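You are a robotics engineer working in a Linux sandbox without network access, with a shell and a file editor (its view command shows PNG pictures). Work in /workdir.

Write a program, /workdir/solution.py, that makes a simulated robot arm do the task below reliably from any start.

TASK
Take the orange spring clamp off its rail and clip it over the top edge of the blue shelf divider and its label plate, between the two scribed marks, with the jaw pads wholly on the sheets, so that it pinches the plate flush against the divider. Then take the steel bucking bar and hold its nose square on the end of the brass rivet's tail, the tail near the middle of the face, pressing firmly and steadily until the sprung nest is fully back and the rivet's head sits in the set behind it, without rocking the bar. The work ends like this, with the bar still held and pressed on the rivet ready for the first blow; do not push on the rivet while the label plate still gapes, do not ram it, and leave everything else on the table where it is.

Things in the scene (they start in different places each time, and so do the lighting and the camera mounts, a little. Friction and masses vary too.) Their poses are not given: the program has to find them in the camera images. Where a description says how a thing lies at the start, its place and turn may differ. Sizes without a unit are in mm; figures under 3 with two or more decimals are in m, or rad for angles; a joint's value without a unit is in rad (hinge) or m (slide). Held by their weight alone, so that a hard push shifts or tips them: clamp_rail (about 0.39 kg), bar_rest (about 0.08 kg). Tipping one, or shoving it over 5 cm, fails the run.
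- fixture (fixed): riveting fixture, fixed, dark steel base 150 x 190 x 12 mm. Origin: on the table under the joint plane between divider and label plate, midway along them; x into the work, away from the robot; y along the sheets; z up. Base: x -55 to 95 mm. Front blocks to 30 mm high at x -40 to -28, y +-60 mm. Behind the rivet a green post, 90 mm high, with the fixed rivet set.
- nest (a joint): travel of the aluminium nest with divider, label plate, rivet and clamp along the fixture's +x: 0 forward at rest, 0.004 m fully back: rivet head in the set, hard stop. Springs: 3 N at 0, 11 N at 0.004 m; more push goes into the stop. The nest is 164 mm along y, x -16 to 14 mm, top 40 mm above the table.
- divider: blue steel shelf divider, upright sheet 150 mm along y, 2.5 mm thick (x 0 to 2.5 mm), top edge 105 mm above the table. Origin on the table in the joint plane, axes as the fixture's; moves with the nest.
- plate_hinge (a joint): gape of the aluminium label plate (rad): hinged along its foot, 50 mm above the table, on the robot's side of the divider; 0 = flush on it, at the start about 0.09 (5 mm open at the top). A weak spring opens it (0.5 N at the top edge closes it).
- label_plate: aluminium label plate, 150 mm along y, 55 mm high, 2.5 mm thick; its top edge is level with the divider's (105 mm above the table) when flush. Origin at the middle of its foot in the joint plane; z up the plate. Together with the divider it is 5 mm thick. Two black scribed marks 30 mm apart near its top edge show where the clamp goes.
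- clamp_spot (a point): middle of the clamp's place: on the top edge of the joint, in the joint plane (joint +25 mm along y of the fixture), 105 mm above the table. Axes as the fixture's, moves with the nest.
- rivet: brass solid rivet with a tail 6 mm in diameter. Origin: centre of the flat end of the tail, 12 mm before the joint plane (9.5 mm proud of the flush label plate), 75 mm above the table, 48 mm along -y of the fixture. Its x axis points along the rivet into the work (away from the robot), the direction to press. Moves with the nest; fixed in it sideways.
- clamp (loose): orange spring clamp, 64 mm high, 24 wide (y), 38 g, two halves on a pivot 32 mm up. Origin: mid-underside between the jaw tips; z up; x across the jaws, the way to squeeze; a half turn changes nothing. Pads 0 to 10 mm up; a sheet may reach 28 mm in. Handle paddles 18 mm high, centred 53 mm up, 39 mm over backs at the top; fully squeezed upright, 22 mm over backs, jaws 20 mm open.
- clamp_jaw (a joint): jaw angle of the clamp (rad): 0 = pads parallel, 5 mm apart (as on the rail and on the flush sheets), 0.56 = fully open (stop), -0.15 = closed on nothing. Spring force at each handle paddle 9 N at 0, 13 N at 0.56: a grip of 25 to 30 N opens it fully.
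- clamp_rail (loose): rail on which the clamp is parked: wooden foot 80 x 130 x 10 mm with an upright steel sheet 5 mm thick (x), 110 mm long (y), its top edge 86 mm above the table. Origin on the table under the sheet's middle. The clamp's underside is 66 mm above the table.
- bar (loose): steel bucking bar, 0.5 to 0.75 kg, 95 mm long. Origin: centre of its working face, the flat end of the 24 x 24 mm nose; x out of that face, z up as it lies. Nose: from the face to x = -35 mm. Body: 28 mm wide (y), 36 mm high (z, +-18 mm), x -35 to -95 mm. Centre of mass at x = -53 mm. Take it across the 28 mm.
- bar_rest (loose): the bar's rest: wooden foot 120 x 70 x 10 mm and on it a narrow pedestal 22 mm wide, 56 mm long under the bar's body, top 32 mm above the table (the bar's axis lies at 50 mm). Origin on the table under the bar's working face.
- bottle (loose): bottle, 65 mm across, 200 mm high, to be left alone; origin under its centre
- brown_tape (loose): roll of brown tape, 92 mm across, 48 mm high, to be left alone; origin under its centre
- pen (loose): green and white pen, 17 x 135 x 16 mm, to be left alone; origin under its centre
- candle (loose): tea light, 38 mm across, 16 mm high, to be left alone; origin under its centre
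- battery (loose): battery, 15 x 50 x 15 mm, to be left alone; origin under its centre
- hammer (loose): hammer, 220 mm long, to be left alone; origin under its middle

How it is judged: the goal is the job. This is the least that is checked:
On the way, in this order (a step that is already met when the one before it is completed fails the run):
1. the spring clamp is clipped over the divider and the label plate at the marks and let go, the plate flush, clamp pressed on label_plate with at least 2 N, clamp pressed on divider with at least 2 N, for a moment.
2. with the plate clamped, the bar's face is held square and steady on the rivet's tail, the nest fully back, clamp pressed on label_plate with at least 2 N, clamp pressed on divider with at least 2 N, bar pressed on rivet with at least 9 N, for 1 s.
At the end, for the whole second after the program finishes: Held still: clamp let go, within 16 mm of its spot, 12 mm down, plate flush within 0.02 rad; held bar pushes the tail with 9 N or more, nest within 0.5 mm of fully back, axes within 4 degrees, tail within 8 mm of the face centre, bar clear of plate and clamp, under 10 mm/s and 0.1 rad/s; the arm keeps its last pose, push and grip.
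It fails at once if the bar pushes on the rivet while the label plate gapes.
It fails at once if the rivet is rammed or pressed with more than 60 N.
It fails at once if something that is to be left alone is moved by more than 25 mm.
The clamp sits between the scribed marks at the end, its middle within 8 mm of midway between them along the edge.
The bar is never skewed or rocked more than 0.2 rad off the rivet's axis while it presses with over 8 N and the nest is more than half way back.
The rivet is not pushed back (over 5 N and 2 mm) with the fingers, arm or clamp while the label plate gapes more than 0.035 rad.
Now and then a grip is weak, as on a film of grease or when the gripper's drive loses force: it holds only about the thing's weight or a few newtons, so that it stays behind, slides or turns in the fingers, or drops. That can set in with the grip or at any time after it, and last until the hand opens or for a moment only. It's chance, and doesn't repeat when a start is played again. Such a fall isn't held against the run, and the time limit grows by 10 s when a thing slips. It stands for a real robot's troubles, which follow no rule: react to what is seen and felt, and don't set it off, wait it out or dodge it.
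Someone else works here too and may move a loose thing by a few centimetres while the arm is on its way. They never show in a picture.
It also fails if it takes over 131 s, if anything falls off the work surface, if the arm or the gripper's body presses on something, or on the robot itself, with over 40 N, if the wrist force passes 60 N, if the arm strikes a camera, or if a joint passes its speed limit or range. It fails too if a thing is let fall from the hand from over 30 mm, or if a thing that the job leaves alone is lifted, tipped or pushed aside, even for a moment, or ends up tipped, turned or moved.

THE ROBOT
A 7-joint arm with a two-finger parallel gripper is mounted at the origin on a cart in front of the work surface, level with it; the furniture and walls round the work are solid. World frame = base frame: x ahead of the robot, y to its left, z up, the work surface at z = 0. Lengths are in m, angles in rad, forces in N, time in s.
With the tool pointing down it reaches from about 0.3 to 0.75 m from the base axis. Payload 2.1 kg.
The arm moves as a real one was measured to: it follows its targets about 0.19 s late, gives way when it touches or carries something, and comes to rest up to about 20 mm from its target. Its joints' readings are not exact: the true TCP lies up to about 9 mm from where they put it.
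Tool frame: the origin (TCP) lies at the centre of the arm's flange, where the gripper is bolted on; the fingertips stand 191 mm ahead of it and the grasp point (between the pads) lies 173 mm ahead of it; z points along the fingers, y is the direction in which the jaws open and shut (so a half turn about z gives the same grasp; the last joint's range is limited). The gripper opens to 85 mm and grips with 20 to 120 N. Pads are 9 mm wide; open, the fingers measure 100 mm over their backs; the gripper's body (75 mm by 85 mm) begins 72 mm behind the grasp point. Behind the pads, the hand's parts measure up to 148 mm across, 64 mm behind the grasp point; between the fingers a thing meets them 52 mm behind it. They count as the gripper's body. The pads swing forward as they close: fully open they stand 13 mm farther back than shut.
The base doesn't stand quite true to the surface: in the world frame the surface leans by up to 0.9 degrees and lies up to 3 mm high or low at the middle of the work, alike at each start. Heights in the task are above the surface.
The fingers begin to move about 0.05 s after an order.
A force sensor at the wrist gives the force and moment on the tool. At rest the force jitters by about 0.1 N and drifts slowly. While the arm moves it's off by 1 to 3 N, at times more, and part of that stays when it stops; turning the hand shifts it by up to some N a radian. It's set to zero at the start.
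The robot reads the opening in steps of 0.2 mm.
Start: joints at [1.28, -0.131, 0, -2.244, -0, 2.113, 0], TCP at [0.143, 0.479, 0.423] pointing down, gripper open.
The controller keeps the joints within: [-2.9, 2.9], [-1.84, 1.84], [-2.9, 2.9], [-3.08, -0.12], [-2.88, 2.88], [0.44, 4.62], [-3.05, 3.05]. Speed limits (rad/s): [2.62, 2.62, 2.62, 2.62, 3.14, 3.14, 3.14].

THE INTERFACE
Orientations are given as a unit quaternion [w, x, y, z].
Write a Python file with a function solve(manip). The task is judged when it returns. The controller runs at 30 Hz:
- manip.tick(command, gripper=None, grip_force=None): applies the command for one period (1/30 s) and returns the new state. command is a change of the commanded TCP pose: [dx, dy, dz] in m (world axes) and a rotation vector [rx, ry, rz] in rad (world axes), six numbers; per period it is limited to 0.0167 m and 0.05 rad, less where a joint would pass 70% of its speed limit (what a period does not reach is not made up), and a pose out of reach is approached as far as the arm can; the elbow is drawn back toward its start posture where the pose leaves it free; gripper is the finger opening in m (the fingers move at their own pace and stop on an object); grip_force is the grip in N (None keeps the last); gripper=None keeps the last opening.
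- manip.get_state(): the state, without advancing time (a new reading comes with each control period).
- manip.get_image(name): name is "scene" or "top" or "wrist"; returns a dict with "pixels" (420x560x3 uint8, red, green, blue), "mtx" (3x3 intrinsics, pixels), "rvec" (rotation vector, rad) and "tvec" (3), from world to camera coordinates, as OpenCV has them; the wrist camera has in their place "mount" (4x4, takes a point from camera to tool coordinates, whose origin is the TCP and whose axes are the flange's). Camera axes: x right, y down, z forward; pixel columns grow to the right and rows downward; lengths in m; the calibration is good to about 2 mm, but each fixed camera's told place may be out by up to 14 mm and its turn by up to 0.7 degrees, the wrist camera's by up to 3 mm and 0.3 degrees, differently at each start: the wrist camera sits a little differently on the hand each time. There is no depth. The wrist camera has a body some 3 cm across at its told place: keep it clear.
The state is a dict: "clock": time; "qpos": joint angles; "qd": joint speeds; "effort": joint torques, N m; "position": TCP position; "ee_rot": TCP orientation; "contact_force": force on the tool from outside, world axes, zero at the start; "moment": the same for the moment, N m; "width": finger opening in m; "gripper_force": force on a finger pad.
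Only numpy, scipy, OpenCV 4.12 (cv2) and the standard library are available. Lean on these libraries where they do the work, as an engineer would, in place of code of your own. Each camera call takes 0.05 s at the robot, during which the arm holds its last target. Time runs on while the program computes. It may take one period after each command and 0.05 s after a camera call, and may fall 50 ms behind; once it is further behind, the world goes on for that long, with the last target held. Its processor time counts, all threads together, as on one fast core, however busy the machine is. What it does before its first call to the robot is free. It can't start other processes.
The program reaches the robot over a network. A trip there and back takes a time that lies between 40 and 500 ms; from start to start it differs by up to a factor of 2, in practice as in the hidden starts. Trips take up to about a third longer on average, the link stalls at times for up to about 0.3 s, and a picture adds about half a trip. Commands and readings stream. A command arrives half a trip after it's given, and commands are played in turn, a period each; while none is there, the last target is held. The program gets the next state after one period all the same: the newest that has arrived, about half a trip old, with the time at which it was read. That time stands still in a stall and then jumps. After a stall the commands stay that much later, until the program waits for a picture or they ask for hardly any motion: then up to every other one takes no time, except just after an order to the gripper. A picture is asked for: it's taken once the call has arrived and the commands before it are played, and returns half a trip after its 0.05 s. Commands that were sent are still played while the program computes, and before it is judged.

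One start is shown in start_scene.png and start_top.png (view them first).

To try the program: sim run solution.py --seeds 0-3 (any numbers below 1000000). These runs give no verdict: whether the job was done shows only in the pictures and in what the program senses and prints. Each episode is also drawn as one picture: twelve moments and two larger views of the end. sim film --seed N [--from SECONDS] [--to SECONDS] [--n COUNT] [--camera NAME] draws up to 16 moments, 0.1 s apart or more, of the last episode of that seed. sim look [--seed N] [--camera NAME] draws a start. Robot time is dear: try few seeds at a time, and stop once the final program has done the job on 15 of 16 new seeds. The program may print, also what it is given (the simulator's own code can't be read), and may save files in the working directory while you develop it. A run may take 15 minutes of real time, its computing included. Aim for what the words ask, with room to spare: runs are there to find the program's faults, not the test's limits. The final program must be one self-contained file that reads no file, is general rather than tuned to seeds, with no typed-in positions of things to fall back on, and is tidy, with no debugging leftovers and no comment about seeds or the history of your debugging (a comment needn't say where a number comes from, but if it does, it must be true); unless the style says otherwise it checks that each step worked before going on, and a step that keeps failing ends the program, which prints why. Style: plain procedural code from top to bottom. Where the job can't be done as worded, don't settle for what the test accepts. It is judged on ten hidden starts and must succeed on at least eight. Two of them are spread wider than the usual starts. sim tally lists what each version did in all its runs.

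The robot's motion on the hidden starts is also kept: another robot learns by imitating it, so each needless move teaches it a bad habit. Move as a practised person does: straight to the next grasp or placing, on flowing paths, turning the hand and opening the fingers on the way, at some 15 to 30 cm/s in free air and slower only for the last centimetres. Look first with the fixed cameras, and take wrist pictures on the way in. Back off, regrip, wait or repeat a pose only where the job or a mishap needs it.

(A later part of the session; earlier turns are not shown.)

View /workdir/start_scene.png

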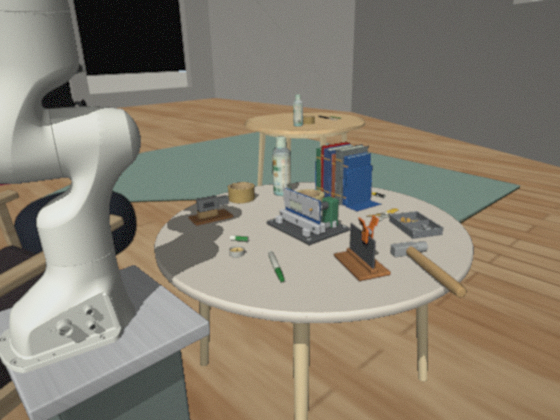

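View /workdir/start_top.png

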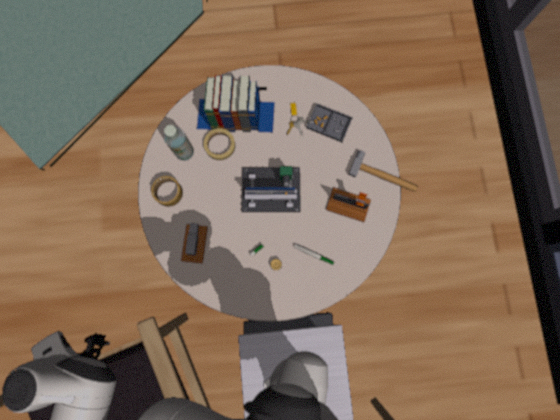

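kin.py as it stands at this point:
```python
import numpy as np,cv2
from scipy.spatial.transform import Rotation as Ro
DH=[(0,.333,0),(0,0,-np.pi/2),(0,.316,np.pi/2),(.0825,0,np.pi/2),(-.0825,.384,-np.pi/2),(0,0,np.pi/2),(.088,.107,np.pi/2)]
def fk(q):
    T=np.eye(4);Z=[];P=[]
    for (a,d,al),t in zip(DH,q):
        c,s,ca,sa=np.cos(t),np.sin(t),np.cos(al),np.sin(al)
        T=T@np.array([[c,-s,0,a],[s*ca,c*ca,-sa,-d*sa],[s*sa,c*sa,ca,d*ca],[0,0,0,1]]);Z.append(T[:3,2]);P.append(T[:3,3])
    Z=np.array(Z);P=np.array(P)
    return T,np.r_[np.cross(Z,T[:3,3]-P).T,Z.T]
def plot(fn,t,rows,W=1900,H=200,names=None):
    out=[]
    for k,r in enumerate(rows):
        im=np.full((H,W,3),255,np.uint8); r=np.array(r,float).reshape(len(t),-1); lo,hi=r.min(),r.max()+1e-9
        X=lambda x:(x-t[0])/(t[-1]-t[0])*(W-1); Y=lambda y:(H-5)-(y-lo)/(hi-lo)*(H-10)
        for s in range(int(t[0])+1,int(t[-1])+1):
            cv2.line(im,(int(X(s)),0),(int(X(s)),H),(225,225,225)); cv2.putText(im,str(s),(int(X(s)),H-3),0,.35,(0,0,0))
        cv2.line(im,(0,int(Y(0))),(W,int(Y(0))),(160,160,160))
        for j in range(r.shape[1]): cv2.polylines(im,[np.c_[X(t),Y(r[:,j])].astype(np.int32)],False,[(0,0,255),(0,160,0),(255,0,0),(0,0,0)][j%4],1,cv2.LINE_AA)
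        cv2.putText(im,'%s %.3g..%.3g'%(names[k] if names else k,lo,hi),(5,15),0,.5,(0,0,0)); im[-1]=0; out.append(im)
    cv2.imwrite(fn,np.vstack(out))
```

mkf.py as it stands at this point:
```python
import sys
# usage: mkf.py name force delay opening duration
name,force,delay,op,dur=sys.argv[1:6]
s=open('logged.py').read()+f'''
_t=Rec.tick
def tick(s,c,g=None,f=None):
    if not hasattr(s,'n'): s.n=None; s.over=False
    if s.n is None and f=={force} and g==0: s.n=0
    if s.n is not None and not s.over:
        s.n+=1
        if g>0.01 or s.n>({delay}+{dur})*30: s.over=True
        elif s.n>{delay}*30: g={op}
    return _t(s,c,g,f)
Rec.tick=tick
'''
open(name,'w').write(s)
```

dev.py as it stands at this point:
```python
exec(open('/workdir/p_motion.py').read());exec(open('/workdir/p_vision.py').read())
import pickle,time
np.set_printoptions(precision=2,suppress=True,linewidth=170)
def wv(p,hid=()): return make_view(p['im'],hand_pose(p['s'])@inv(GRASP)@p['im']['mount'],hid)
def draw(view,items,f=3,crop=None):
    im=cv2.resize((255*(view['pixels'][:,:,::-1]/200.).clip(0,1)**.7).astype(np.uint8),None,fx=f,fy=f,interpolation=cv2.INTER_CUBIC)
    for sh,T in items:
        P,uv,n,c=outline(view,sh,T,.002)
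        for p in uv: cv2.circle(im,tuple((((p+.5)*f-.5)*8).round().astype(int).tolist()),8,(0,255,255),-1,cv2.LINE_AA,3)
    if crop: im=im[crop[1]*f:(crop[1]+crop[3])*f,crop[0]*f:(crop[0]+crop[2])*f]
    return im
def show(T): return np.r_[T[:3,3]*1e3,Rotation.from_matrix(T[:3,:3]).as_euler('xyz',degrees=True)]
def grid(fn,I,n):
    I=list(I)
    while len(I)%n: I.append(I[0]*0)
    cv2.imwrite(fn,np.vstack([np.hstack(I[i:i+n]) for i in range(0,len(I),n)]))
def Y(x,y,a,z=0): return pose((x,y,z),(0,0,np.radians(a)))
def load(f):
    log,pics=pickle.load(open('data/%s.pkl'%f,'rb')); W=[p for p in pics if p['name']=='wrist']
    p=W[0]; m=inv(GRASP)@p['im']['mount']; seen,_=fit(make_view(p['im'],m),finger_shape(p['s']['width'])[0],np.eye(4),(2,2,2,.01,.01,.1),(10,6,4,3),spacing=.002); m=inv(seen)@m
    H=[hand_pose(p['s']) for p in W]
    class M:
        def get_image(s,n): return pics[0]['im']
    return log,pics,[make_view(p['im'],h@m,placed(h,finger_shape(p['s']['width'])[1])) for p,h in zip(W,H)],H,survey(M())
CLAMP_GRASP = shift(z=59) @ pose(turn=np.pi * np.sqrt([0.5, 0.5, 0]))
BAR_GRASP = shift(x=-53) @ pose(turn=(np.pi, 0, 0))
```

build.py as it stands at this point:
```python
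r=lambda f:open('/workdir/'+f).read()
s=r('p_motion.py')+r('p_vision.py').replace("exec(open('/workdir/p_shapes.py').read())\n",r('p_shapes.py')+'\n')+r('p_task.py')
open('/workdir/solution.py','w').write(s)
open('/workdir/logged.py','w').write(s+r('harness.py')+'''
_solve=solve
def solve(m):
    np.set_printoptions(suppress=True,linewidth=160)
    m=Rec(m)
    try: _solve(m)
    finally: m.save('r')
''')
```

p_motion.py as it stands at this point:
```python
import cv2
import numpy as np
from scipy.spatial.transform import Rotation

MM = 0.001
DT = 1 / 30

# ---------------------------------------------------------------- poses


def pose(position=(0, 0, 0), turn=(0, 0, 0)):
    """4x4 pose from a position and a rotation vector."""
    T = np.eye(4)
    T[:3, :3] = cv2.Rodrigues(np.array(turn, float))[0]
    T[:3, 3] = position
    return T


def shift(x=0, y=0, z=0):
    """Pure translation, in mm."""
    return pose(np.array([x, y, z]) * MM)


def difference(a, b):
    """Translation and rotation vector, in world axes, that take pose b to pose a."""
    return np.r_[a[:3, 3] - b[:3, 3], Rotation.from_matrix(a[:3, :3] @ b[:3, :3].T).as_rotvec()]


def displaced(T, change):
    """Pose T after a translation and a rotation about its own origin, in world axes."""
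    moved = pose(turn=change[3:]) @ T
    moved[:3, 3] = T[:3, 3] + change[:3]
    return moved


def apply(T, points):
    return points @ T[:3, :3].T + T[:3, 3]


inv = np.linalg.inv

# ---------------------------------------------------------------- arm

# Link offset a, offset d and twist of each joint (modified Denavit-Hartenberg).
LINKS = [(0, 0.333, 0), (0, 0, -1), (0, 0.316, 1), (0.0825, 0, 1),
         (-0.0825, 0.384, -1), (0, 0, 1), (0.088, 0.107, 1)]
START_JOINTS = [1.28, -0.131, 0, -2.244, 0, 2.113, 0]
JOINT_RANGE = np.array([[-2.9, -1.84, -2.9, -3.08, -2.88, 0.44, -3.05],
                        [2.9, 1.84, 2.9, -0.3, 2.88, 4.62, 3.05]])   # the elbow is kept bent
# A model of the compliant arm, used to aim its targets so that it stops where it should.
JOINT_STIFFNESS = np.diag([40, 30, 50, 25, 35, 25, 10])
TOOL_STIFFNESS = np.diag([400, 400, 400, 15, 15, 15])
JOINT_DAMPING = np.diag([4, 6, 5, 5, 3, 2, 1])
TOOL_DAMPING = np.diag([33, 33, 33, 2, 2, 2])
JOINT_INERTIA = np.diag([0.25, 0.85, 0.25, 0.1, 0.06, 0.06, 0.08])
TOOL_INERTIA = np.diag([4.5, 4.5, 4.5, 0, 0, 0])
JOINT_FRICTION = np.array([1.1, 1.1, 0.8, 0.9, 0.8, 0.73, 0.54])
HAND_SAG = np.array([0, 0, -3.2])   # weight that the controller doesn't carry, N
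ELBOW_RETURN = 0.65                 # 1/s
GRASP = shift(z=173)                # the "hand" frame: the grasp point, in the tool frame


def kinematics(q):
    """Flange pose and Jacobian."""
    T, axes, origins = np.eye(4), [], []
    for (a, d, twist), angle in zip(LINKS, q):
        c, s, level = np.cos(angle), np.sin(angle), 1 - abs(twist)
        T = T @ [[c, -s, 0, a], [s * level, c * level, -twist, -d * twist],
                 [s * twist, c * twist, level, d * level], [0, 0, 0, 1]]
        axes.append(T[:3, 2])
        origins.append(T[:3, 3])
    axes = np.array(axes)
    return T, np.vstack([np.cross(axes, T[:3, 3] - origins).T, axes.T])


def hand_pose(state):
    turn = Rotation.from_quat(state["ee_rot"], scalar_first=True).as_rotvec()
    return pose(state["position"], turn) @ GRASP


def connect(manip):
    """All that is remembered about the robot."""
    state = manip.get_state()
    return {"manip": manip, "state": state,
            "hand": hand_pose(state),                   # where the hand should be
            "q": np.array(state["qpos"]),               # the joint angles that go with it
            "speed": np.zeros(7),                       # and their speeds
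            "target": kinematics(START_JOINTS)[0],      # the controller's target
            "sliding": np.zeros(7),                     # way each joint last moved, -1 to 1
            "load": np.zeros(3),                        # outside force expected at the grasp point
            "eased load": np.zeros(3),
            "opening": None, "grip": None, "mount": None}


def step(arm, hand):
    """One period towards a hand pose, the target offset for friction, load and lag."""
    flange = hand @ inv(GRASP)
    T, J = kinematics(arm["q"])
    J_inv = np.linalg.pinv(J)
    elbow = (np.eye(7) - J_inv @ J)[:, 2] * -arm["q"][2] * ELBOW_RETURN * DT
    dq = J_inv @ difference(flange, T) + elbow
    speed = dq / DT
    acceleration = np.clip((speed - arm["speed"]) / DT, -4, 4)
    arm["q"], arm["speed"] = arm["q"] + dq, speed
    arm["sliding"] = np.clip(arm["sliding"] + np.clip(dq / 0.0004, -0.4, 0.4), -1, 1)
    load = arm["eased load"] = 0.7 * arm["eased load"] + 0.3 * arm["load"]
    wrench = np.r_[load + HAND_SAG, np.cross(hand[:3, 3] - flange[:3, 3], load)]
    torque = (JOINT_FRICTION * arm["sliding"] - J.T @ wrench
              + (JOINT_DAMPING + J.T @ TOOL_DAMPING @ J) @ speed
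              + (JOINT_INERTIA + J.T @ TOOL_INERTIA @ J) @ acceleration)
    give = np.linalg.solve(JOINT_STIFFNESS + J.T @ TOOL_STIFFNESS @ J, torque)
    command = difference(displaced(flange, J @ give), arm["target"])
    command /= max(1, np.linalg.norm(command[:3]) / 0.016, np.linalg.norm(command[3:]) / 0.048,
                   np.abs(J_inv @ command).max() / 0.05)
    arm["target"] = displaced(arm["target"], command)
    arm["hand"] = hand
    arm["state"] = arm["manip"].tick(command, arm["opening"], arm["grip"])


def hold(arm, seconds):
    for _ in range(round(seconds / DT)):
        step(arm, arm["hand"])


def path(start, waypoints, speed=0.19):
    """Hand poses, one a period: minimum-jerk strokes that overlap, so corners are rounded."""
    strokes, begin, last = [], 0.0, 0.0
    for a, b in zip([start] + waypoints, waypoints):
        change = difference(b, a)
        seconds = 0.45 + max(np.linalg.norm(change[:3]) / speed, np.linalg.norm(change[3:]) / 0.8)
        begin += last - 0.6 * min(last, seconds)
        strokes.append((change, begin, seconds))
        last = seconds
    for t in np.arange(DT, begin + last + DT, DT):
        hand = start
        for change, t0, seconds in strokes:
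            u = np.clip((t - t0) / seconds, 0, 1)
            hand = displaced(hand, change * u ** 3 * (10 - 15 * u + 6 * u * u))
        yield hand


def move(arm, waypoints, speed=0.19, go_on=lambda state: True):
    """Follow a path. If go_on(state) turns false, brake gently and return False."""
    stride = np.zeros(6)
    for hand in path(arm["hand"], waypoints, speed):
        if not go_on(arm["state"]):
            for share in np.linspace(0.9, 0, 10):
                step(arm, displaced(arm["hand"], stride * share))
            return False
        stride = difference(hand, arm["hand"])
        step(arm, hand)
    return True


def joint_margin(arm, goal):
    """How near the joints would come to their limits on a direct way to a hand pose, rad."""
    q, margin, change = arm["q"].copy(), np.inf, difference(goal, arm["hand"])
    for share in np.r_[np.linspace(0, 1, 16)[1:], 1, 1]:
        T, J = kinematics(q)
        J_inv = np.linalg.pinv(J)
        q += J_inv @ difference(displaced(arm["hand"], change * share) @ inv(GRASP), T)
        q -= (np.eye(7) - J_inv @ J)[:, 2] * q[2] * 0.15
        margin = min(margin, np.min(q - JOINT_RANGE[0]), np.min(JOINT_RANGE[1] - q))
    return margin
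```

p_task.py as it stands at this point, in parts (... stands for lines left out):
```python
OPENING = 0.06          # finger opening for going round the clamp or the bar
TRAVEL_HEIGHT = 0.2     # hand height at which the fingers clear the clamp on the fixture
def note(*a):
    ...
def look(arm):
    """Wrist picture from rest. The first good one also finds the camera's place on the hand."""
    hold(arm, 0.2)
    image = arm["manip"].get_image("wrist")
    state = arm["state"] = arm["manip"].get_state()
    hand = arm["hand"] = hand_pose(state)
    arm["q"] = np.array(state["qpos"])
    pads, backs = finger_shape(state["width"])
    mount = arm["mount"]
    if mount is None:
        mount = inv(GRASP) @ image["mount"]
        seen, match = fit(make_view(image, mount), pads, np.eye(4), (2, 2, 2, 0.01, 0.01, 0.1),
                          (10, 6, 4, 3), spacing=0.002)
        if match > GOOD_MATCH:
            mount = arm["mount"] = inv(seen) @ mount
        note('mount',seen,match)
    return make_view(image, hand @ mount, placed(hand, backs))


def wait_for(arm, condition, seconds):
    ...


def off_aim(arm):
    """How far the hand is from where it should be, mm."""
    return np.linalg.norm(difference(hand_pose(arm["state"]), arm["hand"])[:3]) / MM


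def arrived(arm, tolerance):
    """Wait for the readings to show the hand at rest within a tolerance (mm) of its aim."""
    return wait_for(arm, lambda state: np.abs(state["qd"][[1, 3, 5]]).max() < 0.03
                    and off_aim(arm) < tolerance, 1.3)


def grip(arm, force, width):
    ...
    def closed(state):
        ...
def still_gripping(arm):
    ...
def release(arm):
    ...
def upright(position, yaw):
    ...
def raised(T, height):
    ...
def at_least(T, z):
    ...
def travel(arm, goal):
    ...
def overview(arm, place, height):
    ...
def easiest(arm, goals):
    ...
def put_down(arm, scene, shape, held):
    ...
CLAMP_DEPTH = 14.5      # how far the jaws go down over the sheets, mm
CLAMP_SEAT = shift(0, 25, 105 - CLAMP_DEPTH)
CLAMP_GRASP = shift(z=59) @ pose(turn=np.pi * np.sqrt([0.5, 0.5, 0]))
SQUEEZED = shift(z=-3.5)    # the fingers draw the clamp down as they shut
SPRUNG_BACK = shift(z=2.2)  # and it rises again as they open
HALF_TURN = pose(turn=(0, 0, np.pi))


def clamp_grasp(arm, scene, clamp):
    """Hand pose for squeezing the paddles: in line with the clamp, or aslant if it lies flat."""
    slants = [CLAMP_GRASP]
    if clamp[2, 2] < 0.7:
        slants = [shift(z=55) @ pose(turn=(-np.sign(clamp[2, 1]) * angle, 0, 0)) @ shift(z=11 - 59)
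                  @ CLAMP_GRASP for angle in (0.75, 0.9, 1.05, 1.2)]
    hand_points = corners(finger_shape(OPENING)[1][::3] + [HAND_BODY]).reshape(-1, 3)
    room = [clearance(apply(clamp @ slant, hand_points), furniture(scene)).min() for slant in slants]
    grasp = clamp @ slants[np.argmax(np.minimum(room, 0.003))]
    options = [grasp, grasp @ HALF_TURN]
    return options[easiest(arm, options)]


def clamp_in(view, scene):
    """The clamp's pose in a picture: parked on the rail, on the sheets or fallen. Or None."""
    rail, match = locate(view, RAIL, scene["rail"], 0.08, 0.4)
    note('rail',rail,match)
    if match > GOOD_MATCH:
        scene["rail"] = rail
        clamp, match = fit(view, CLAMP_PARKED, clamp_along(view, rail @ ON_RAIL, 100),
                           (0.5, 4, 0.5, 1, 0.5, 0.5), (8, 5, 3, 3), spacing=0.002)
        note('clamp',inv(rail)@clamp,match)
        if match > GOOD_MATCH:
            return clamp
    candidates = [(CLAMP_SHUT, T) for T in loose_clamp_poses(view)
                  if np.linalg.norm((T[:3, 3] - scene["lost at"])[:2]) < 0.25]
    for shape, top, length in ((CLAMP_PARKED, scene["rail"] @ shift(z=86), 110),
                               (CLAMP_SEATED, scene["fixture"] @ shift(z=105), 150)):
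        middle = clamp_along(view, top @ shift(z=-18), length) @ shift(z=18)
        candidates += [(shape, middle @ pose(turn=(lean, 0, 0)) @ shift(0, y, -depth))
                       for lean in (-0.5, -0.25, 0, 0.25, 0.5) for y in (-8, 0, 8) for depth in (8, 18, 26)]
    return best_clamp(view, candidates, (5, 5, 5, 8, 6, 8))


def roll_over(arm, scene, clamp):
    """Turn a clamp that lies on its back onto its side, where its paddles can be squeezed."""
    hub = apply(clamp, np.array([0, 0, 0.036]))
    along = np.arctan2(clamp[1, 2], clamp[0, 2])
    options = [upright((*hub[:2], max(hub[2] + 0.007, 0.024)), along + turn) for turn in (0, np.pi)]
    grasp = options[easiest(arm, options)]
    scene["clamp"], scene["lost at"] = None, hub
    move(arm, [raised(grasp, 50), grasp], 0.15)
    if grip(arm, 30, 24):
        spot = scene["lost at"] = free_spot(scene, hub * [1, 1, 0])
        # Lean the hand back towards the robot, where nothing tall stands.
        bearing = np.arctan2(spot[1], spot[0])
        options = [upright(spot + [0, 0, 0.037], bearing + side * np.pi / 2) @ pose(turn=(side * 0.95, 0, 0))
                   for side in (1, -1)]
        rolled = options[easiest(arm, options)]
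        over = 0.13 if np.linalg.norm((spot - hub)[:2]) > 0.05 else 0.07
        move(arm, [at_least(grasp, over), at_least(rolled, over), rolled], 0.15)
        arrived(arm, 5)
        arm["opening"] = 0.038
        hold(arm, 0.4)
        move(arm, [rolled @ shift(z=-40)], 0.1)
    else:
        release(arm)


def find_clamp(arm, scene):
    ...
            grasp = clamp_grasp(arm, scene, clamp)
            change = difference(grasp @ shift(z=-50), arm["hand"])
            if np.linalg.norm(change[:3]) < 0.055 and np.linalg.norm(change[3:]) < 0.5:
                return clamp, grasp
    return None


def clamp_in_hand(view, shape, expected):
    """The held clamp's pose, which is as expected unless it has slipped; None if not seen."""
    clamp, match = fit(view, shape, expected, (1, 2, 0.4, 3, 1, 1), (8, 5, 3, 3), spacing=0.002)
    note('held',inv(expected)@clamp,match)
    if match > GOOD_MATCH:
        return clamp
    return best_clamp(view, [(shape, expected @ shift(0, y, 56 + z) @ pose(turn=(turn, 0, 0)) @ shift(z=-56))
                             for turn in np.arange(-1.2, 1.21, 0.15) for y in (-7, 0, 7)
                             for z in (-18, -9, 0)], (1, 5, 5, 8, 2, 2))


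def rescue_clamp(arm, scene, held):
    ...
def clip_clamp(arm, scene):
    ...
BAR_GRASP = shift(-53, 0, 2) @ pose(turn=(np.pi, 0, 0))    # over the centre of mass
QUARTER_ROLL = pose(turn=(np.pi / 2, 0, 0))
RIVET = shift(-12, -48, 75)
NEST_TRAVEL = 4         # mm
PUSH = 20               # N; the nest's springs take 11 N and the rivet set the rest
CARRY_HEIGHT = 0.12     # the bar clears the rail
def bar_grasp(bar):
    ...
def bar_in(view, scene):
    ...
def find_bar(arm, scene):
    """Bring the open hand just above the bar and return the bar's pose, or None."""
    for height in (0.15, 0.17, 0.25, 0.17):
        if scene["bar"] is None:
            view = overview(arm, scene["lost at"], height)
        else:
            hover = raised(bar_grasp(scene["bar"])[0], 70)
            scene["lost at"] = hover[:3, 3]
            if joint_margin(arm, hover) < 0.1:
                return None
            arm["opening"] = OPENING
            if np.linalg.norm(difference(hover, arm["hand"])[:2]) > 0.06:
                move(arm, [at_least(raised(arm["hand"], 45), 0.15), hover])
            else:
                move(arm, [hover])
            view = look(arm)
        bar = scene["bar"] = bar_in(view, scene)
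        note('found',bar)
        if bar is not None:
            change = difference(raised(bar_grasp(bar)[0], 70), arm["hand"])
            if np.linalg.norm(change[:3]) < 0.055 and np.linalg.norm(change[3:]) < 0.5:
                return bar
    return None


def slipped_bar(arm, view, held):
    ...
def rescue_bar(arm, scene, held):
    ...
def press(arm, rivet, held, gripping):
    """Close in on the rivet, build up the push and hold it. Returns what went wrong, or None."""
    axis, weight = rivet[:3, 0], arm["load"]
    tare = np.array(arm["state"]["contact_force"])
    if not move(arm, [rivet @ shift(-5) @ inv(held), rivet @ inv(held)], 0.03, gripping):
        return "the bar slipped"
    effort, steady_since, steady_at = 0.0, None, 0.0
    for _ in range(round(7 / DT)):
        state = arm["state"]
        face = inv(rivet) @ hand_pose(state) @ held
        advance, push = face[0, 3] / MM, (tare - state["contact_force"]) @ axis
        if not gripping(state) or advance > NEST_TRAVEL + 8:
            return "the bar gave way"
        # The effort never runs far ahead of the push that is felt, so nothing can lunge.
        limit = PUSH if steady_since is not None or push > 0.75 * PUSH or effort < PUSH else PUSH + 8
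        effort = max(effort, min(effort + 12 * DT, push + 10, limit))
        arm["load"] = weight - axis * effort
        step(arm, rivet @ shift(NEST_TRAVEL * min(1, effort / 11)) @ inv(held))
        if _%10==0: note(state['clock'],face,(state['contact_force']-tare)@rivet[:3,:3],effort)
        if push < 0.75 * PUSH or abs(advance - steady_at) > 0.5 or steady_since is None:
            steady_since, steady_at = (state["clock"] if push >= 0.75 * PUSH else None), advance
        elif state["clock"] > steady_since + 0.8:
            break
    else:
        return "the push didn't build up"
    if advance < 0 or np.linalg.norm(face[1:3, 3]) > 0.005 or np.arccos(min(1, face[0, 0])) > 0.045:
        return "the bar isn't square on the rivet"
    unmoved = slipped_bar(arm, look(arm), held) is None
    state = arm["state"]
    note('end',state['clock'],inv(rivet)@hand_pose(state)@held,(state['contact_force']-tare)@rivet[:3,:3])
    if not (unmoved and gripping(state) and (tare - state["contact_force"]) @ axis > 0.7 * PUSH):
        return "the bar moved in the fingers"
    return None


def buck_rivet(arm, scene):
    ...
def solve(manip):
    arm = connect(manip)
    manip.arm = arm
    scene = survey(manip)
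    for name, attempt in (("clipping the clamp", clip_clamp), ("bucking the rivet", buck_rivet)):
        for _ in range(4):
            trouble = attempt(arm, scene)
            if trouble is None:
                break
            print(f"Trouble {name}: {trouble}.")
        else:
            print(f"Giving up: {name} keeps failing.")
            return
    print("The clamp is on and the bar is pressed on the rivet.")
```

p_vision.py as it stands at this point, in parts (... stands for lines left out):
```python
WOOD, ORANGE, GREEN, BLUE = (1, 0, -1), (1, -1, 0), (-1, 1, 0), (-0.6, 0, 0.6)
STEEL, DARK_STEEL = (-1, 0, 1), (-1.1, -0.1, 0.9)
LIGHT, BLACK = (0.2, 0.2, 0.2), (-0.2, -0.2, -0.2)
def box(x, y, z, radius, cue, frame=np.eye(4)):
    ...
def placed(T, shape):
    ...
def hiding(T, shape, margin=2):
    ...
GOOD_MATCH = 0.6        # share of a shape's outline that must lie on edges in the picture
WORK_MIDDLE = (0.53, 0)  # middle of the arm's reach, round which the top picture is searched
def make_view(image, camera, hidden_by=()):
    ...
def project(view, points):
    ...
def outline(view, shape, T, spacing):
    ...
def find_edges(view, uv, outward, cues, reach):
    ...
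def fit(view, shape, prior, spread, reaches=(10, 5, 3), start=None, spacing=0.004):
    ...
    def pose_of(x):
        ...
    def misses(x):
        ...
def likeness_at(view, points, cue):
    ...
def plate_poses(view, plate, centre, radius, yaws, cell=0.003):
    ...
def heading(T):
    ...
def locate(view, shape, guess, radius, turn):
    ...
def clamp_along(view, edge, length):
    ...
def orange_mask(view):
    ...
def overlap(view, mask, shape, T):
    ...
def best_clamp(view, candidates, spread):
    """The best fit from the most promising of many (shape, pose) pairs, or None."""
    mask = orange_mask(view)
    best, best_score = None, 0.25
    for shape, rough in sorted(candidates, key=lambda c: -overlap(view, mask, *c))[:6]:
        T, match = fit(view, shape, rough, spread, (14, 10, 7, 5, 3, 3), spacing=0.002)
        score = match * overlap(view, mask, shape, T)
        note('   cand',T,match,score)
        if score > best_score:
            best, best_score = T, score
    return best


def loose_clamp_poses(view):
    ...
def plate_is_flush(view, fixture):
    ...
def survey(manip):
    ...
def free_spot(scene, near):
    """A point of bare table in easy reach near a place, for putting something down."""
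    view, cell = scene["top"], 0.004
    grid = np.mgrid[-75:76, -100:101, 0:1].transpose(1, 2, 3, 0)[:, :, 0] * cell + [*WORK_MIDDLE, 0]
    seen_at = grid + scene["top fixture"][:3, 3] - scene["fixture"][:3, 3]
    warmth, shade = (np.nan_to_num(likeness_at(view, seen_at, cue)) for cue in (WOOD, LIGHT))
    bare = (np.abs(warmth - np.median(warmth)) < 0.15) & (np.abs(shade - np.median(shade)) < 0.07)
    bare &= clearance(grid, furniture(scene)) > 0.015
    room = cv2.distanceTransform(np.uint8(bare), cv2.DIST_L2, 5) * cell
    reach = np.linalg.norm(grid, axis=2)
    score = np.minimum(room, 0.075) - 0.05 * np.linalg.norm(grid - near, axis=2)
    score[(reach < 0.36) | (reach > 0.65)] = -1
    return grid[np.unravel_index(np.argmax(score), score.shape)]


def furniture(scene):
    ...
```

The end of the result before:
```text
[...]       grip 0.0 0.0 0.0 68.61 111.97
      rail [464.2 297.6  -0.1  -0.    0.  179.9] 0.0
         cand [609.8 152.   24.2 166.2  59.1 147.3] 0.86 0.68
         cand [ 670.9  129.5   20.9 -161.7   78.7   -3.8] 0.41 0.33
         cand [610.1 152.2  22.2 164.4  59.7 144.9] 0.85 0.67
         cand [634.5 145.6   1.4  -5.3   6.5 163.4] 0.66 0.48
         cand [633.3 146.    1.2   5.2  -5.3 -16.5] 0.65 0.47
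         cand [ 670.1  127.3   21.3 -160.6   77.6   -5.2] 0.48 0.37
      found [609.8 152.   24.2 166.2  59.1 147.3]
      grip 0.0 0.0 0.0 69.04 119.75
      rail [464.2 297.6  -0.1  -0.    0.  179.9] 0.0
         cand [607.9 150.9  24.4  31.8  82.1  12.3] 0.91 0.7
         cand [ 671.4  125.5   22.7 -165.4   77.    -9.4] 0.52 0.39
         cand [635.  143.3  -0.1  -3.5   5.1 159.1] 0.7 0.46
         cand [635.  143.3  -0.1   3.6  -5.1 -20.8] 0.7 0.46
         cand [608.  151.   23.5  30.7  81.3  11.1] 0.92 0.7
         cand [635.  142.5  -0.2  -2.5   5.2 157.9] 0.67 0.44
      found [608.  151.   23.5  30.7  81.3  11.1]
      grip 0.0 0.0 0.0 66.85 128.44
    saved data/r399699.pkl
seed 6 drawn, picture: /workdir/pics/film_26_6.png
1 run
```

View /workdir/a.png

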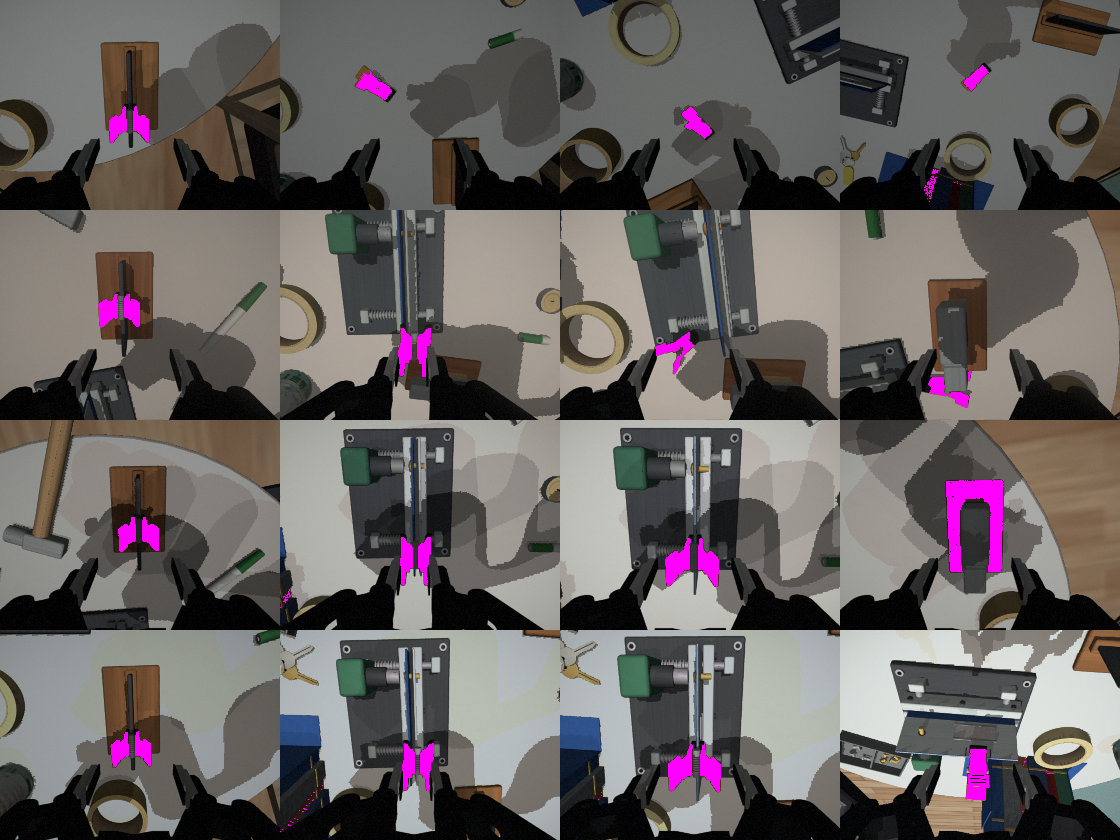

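```bash
cd /workdir; cat > t17.py <<'E'
exec(open('dev.py').read());import sys
from kin import plot
log,pics=pickle.load(open('data/%s.pkl'%sys.argv[1],'rb'));log=[l for l in log if float(sys.argv[2])<l['s']['clock']<float(sys.argv[3])]
S=[l['s'] for l in log];t=np.array([s['clock'] for s in S]);P=np.array([hand_pose(s)[:3,3] for s in S])
plot('a.png',t,[P,[l['hand'][:3,3] for l in log],[s['qpos'][:4] for s in S],[l['q'][:4] for l in log],[s['qpos'][4:] for s in S],[l['q'][4:] for l in log],[s['contact_force'] for s in S],[(s['width']*1e3,s['gripper_force']) for s in S]],names=['pos','want','q1-4','want','q5-7','want','F','w'],H=160)
E
python3 t17.py r399699 8 30; sim film --seed 6 --from 12.5 --to 20 --n 12
```

View /workdir/a.png

```text
picture: /workdir/pics/part_0_6.png
```

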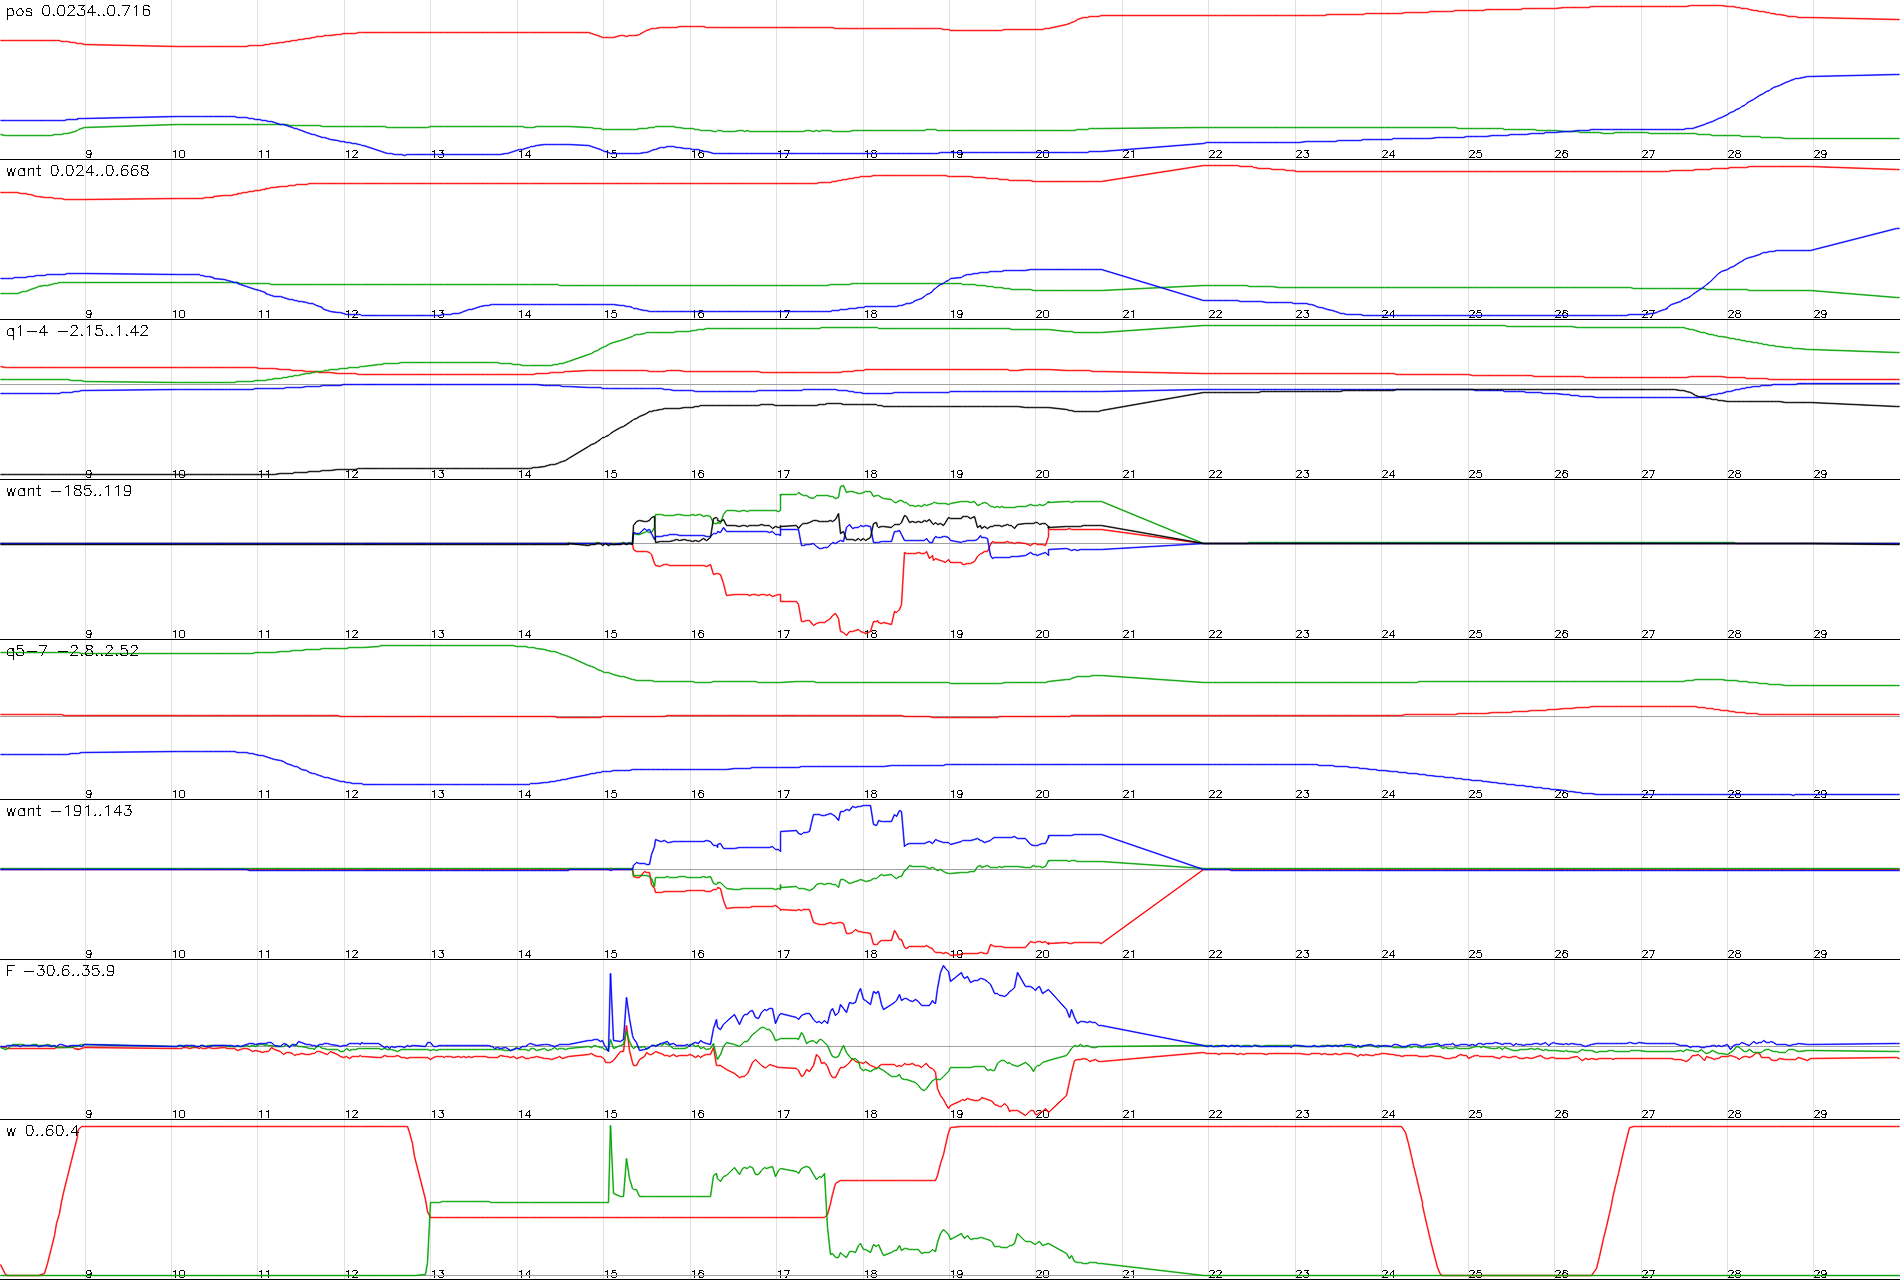

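```bash
cd /workdir; python3 - <<'E'
s=open('p_motion.py').read()
s=s.replace('''        seconds = 0.45 + max(np.linalg.norm(change[:3]) / speed, np.linalg.norm(change[3:]) / 0.8)''','''        seconds = 0.45 + max(np.linalg.norm(change[:3]) / speed,
                             np.linalg.norm(change[3:] / [0.5, 0.5, 0.8]))''')
s=s.replace('''    speed = dq / DT
''','''    if joint_room(arm["q"] + dq) < 0:
        raise RuntimeError("the way leads out of the arm's reach")
    speed = dq / DT
''')
s=s.replace('''def hand_pose(state)''','''def joint_room(q):
    return min(np.min(q - JOINT_RANGE[0]), np.min(JOINT_RANGE[1] - q))


def hand_pose(state)''').replace("min(margin, np.min(q - JOINT_RANGE[0]), np.min(JOINT_RANGE[1] - q))","min(margin, joint_room(q))")
s=s.replace("-0.3, 2.88","-0.6, 2.88")
open('p_motion.py','w').write(s)

s=open('p_task.py').read()
s=s.replace('''    hand = arm["hand"] = hand_pose(state)
    arm["q"]''','''    hand = hand_pose(state)
    if off_aim(arm) > 18 and not arm["load"].any():     # the controller has cut a command short
        arm["target"] = displaced(arm["target"], difference(hand @ inv(GRASP), arm["hand"] @ inv(GRASP)))
    arm["hand"], arm["q"]''').replace('''arm["hand"], arm["q"] = np.array(state["qpos"])''','''arm["hand"], arm["q"] = hand, np.array(state["qpos"])''')
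a=s.index('def clamp_grasp');b=s.index('def clamp_in(')
s=s[:a]+'''def clamp_grasp(arm, scene, clamp):
    """Hand pose for squeezing the paddles: in line with the clamp, or aslant if it lies on its side.

    None if it lies so that the paddles can't be got at.
    """
    if clamp[2, 2] > 0.7:
        options = [clamp @ CLAMP_GRASP, clamp @ CLAMP_GRASP @ HALF_TURN]
        return options[easiest(arm, options)]
    if abs(clamp[2, 1]) < 0.8:
        return None
    slant = pose(turn=(-np.sign(clamp[2, 1]) * 0.8, 0, 0))
    grasp = clamp @ shift(z=55) @ slant @ shift(z=11 - 59) @ CLAMP_GRASP
    options = [grasp, grasp @ HALF_TURN]
    grasp = options[easiest(arm, options)]
    swept = [grasp @ shift(z=z) for z in range(0, -61, -10)]
    points = corners(finger_shape(OPENING)[1] + [HAND_BODY]).reshape(-1, 3)
    room = min(clearance(apply(hand, points), furniture(scene)).min() for hand in swept)
    note('slant',room*1e3,joint_margin(arm, swept[-1]))
    return grasp if room > 0 and joint_margin(arm, swept[-1]) > 0.25 else None


'''+s[b:]
a=s.index('def roll_over');b=s.index('def clamp_in_hand')
s=s[:a]+'''def lay_out(arm, scene, clamp):
    """Lift a fallen clamp by its hub and lay it on its side where its paddles can be squeezed."""
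    hub = apply(clamp, np.array([0, 0, 0.034]))
    on_back = abs(clamp[2, 0]) > abs(clamp[2, 1])
    along = np.arctan2(clamp[1, 2], clamp[0, 2])
    options = [upright((*hub[:2], max(hub[2] + 0.009, 0.024)), along + turn) for turn in (0, np.pi)]
    grasp = options[easiest(arm, options)]
    scene["clamp"], scene["lost at"] = None, hub
    arm["opening"] = 0.045
    move(arm, [at_least(grasp, 0.13), grasp], 0.15)
    if not grip(arm, 30, 24 if on_back else 20):
        release(arm)
        return
    spot = scene["lost at"] = free_spot(scene, hub * [1, 1, 0])
    # Lay it across the arm's reach; to roll it, lean the hand back towards the robot.
    bearing = np.arctan2(spot[1], spot[0])
    roll, height = (0.95, 0.037) if on_back else (0, 0.025)
    options = [upright(spot + [0, 0, height], bearing + side * np.pi / 2) @ pose(turn=(-side * roll, 0, 0))
               for side in (1, -1)]
    laid = options[easiest(arm, options)]
    over = 0.14 if np.linalg.norm((spot - hub)[:2]) > 0.05 else 0.07
    move(arm, [at_least(grasp, over), at_least(laid, over), laid], 0.15)
    arrived(arm, 5)
    arm["opening"] = 0.038
    hold(arm, 0.4)
    move(arm, [laid @ shift(z=-40)], 0.1)


def find_clamp(arm, scene):
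    """Bring the open hand just short of the clamp; returns its pose and the grasp, or None."""
    height = 0.2
    for _ in range(5):
        grasp = None if scene["clamp"] is None else clamp_grasp(arm, scene, scene["clamp"])
        if grasp is None:
            view = overview(arm, scene["lost at"], height)
        else:
            scene["lost at"] = scene["clamp"][:3, 3]
            travel(arm, grasp @ shift(z=-50))
            view = look(arm)
        clamp = scene["clamp"] = clamp_in(view, scene)
        note('found',clamp)
        height = 0.3 if clamp is None else 0.16
        if clamp is None:
            continue
        grasp = clamp_grasp(arm, scene, clamp)
        if grasp is not None and close_to(arm, grasp @ shift(z=-50)):
            return clamp, grasp
        if grasp is None:
            lay_out(arm, scene, clamp)
    return None


'''+s[b:]
s=s.replace('''        if bar is not None:
            change = difference(raised(bar_grasp(bar)[0], 70), arm["hand"])
            if np.linalg.norm(change[:3]) < 0.055 and np.linalg.norm(change[3:]) < 0.5:
                return bar
''','''        if bar is not None and close_to(arm, raised(bar_grasp(bar)[0], 70)):
            return bar
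''')
s=s.replace('''def arrived(''','''def close_to(arm, goal):
    """Is the hand near enough to a pose for a picture from here to be trusted there?"""
    change = difference(goal, arm["hand"])
    return np.linalg.norm(change[:3]) < 0.055 and np.linalg.norm(change[3:]) < 0.5


def arrived(''')
a=s.index('    for name, attempt in')
s=s[:a]+'''    for name, attempt in (("clipping the clamp", clip_clamp), ("bucking the rivet", buck_rivet)):
        for _ in range(4):
            try:
                trouble = attempt(arm, scene)
            except RuntimeError as error:
                print(f"Giving up {name}: {error}.")
                return
            if trouble is None:
                break
            print(f"Trouble {name}: {trouble}.")
        else:
            print(f"Giving up: {name} keeps failing.")
            return
    print("The clamp is on and the bar is pressed on the rivet.")
'''
s=s.replace("        if _%10==0: note(state['clock'],face,(state['contact_force']-tare)@rivet[:3,:3],effort)\n","")
open('p_task.py','w').write(s)
s=open('p_vision.py').read()
s=s.replace("        note('   cand',T,match,score)\n","").replace("            best, best_score = T, score\n    return best","            best, best_score = T, score\n    note('   best',best_score)\n    return best")
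s=s.replace("reach < 0.36) | (reach > 0.65)","reach < 0.4) | (reach > 0.63)")
open('p_vision.py','w').write(s)
E
python3 build.py; python3 mkf.py f1.py 50 1.9 0.05 0.4; sim run f1.py --seeds 6,7
```

```text
seed 6: ran (57.81 s, 5.31 s of it while the program computed)
  peaks (forces smoothed over 0.04 s; joint_speed as a share of its limit): {'wrist_N': 1.44, 'joint_speed': 0.35}
  printed:
      mount [-1.3 -0.4 -1.9 -0.   0.  -0. ] 1.0
      rail [ 465.2  309.3    4.1   -0.1    1.2 -179.6] 0.87
      clamp [  0.  -16.3  65.7  -0.3   0.    0. ] 1.0
      found [ 463.7  325.5   69.8   -0.4    1.3 -179.6]
      grip 1.0 19.18 52.64 1.03 5.75
      grasp [ 0.7  0.7  0.4 -0.2  0.2  0.1]
    Trouble clipping the clamp: the clamp slipped.
      rail [ 462.1  304.7    2.8    0.1    0.6 -179.6] 0.99
      clamp [-0.1 14.8 66.   0.1  0.1 -0. ] 0.0
         best 0.47
      found [546.7 167.6  14.4  86.7   0.2  30.9]
      slant 17.51 0.59
      slant 17.51 0.59
      rail [ 454.4  301.7   -4.3    0.3    1.2 -179.6] 0.95
      clamp [ -0. -50.  66.   0.   0.   0.] 0.0
         best 0.25
      found None
      rail [ 463.   302.3    0.7    0.1    1.2 -179.8] 0.99
      clamp [ -0.2 -34.3  65.9   0.   -0.    0. ] 0.12
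         best 0.6
      found [547.4 164.3  12.6  83.3  -0.3  30.2]
      slant 22.68 0.61
      slant 22.68 0.61
      rail [ 455.1  307.6   -1.9   -0.2    1.1 -179.6] 0.96
      clamp [  0. -50.  66.  -0.   0.   0.] 0.0
         best 0.25
      found None
      rail [ 462.7  303.7    1.3   -0.     1.1 -179.8] 0.99
      clamp [-0.  -3.2 66.   0.1 -0.   0. ] 0.08
         best 0.62
      found [547.3 165.2  17.9  84.8  -0.6  30.2]
      slant 20.88 0.6
    Trouble clipping the clamp: the clamp can't be found.
      slant 20.88 0.6
      rail [ 455.4  307.    -2.1   -0.1    1.1 -179.7] 0.96
      clamp [  0. -50.  66.  -0.   0.  -0.] 0.0
         best 0.25
      found None
      rail [ 462.8  303.6    1.3    0.1    1.1 -179.9] 0.99
      clamp [ -0.2 -32.8  65.9   0.1  -0.    0. ] 0.12
         best 0.61
      found [547.4 164.9  18.5  84.5  -0.6  30.2]
      slant 21.07 0.61
      slant 21.07 0.61
      rail [ 455.5  306.5   -2.    -0.     1.2 -179.5] 0.96
      clamp [  0. -50.  66.  -0.   0.   0.] 0.0
         best 0.25
      found None
      rail [ 462.7  303.7    1.3    0.     1.1 -179.9] 0.99
      clamp [ 0.  -6.3 66.   0.1 -0.  -0. ] 0.06
         best 0.62
      found [547.  165.6  12.1  83.4  -0.2  30.2]
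      slant 23.67 0.62
      slant 23.67 0.62
      rail [ 455.5  306.4   -2.2   -0.     1.1 -179.5] 0.96
      clamp [  0. -50.  66.   0.   0.  -0.] 0.0
         best 0.25
      found None
    Trouble clipping the clamp: the clamp can't be found.
      rail [ 461.   305.     0.3   -0.2    0.8 -179.8] 1.0
      clamp [  0. -50.  66.  -0.   0.   0.] 0.0
         best 0.25
      found None
      rail [ 462.9  302.2    0.8    0.1    1.2 -179.8] 0.99
      clamp [ -0.  -22.5  66.   -0.    0.   -0. ] 0.1
         best 0.61
      found [547.4 164.3  12.6  83.7  -0.5  30.2]
      slant 21.76 0.6
      slant 21.76 0.6
      rail [ 455.2  306.2   -2.1   -0.1    1.1 -179.4] 0.96
      clamp [  0. -50.  66.   0.   0.  -0.] 0.0
         best 0.25
      found None
      rail [ 462.9  302.8    1.2    0.1    1.1 -179.8] 0.99
      clamp [ -0.1 -13.1  66.    0.   -0.    0. ] 0.11
         best 0.62
      found [547.5 164.4  18.1  84.8  -0.6  30.2]
      slant 20.16 0.6
      slant 20.16 0.6
      rail [ 455.8  305.8   -2.2   -0.     1.2 -179.6] 0.96
      clamp [  0. -50.  66.  -0.   0.  -0.] 0.0
         best 0.25
      found None
    Trouble clipping the clamp: the clamp can't be found.
    Giving up: clipping the clamp keeps failing.
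    saved data/r399636.pkl
seed 7: ran (38.6 s, 5.28 s of it while the program computed)
  peaks (forces smoothed over 0.04 s; joint_speed as a share of its limit): {'wrist_N': 1.41, 'joint_speed': 0.27}
  printed:
      mount [-1.2  1.3 -0.5  0.   0.  -0. ] 1.0
      rail [ 493.5 -291.4   -1.1    0.3    0.5  170.8] 0.92
      clamp [-0.  -0.1 65.9  0.2  0.   0. ] 0.99
      found [ 493.  -290.9   64.8    0.5    0.5  170.8]
      grip 1.0 19.18 52.03 1.38 8.23
      grasp [-0.2  0.1  1.4 -0.   0.   0.1]
    Trouble clipping the clamp: the clamp slipped.
      rail [ 498.6 -292.4    1.5    0.1    0.8  170.6] 1.0
      clamp [ -1.3 -45.7  65.8  -0.3  -1.1   0. ] 0.24
         best 0.25
      found None
      rail [ 497.6 -294.4    2.5    0.1    1.   170.5] 1.0
      clamp [ -0.4 -28.2  66.   -0.   -0.1   0. ] 0.09
         best 0.25
      found None
      rail [ 497.6 -294.4    2.7    0.1    1.   170.4] 1.0
      clamp [ -0.5 -26.9  66.   -0.1  -0.2   0.1] 0.1
         best 0.25
      found None
      rail [ 497.7 -294.3    2.4   -0.1    1.   170.5] 1.0
      clamp [ -0.6 -27.5  66.   -0.1  -0.2   0. ] 0.08
         best 0.25
      found None
      rail [ 497.7 -294.2    2.5   -0.1    1.   170.5] 1.0
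      clamp [ -0.5 -31.4  66.   -0.3  -0.2   0. ] 0.16
         best 0.25
      found None
    Trouble clipping the clamp: the clamp can't be found.
      rail [ 498.5 -292.1    1.5    0.     0.9  170.6] 1.0
      clamp [ -1.2 -55.7  65.8  -0.7  -1.2   0. ] 0.43
         best 0.25
      found None
      rail [ 497.7 -294.2    2.4   -0.1    1.   170.5] 1.0
      clamp [ -0.4 -32.4  66.   -0.4  -0.1   0.1] 0.11
         best 0.25
      found None
      rail [ 497.7 -294.2    2.4    0.1    1.   170.5] 1.0
      clamp [ -0.7 -38.7  66.   -0.2  -0.3   0.1] 0.13
         best 0.25
      found None
      rail [ 497.7 -294.2    2.4    0.     1.   170.5] 1.0
      clamp [ -0.3 -34.3  66.   -0.5  -0.1   0. ] 0.1
         best 0.25
      found None
      rail [ 497.7 -294.2    2.4   -0.     1.   170.5] 1.0
      clamp [ -0.6 -33.9  66.   -0.3  -0.2   0. ] 0.08
         best 0.25
      found None
    Trouble clipping the clamp: the clamp can't be found.
      rail [ 498.4 -292.1    1.4    0.     0.9  170.6] 1.0
      clamp [ -1.3 -45.9  65.8  -0.7  -1.1   0.1] 0.26
         best 0.25
      found None
      rail [ 497.7 -294.2    2.7    0.1    1.   170.5] 1.0
      clamp [ -0.4 -33.7  66.   -0.4  -0.1   0. ] 0.06
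         best 0.25
      found None
      rail [ 497.7 -294.3    2.3   -0.     1.   170.5] 1.0
      clamp [ -0.4 -34.2  66.   -0.4  -0.2   0.1] 0.07
         best 0.25
      found None
      rail [ 497.7 -294.2    2.4   -0.     1.   170.5] 1.0
      clamp [ -0.5 -42.6  66.   -0.4  -0.2   0. ] 0.08
         best 0.25
      found None
      rail [ 497.7 -294.2    2.3   -0.     1.   170.5] 1.0
      clamp [ -0.7 -34.9  66.   -0.3  -0.3   0. ] 0.11
         best 0.25
      found None
    Trouble clipping the clamp: the clamp can't be found.
    Giving up: clipping the clamp keeps failing.
    saved data/r446356.pkl
seed 6 drawn, picture: /workdir/pics/film_28_6.png
seed 7 drawn, picture: /workdir/pics/film_28_7.png
2 run
```

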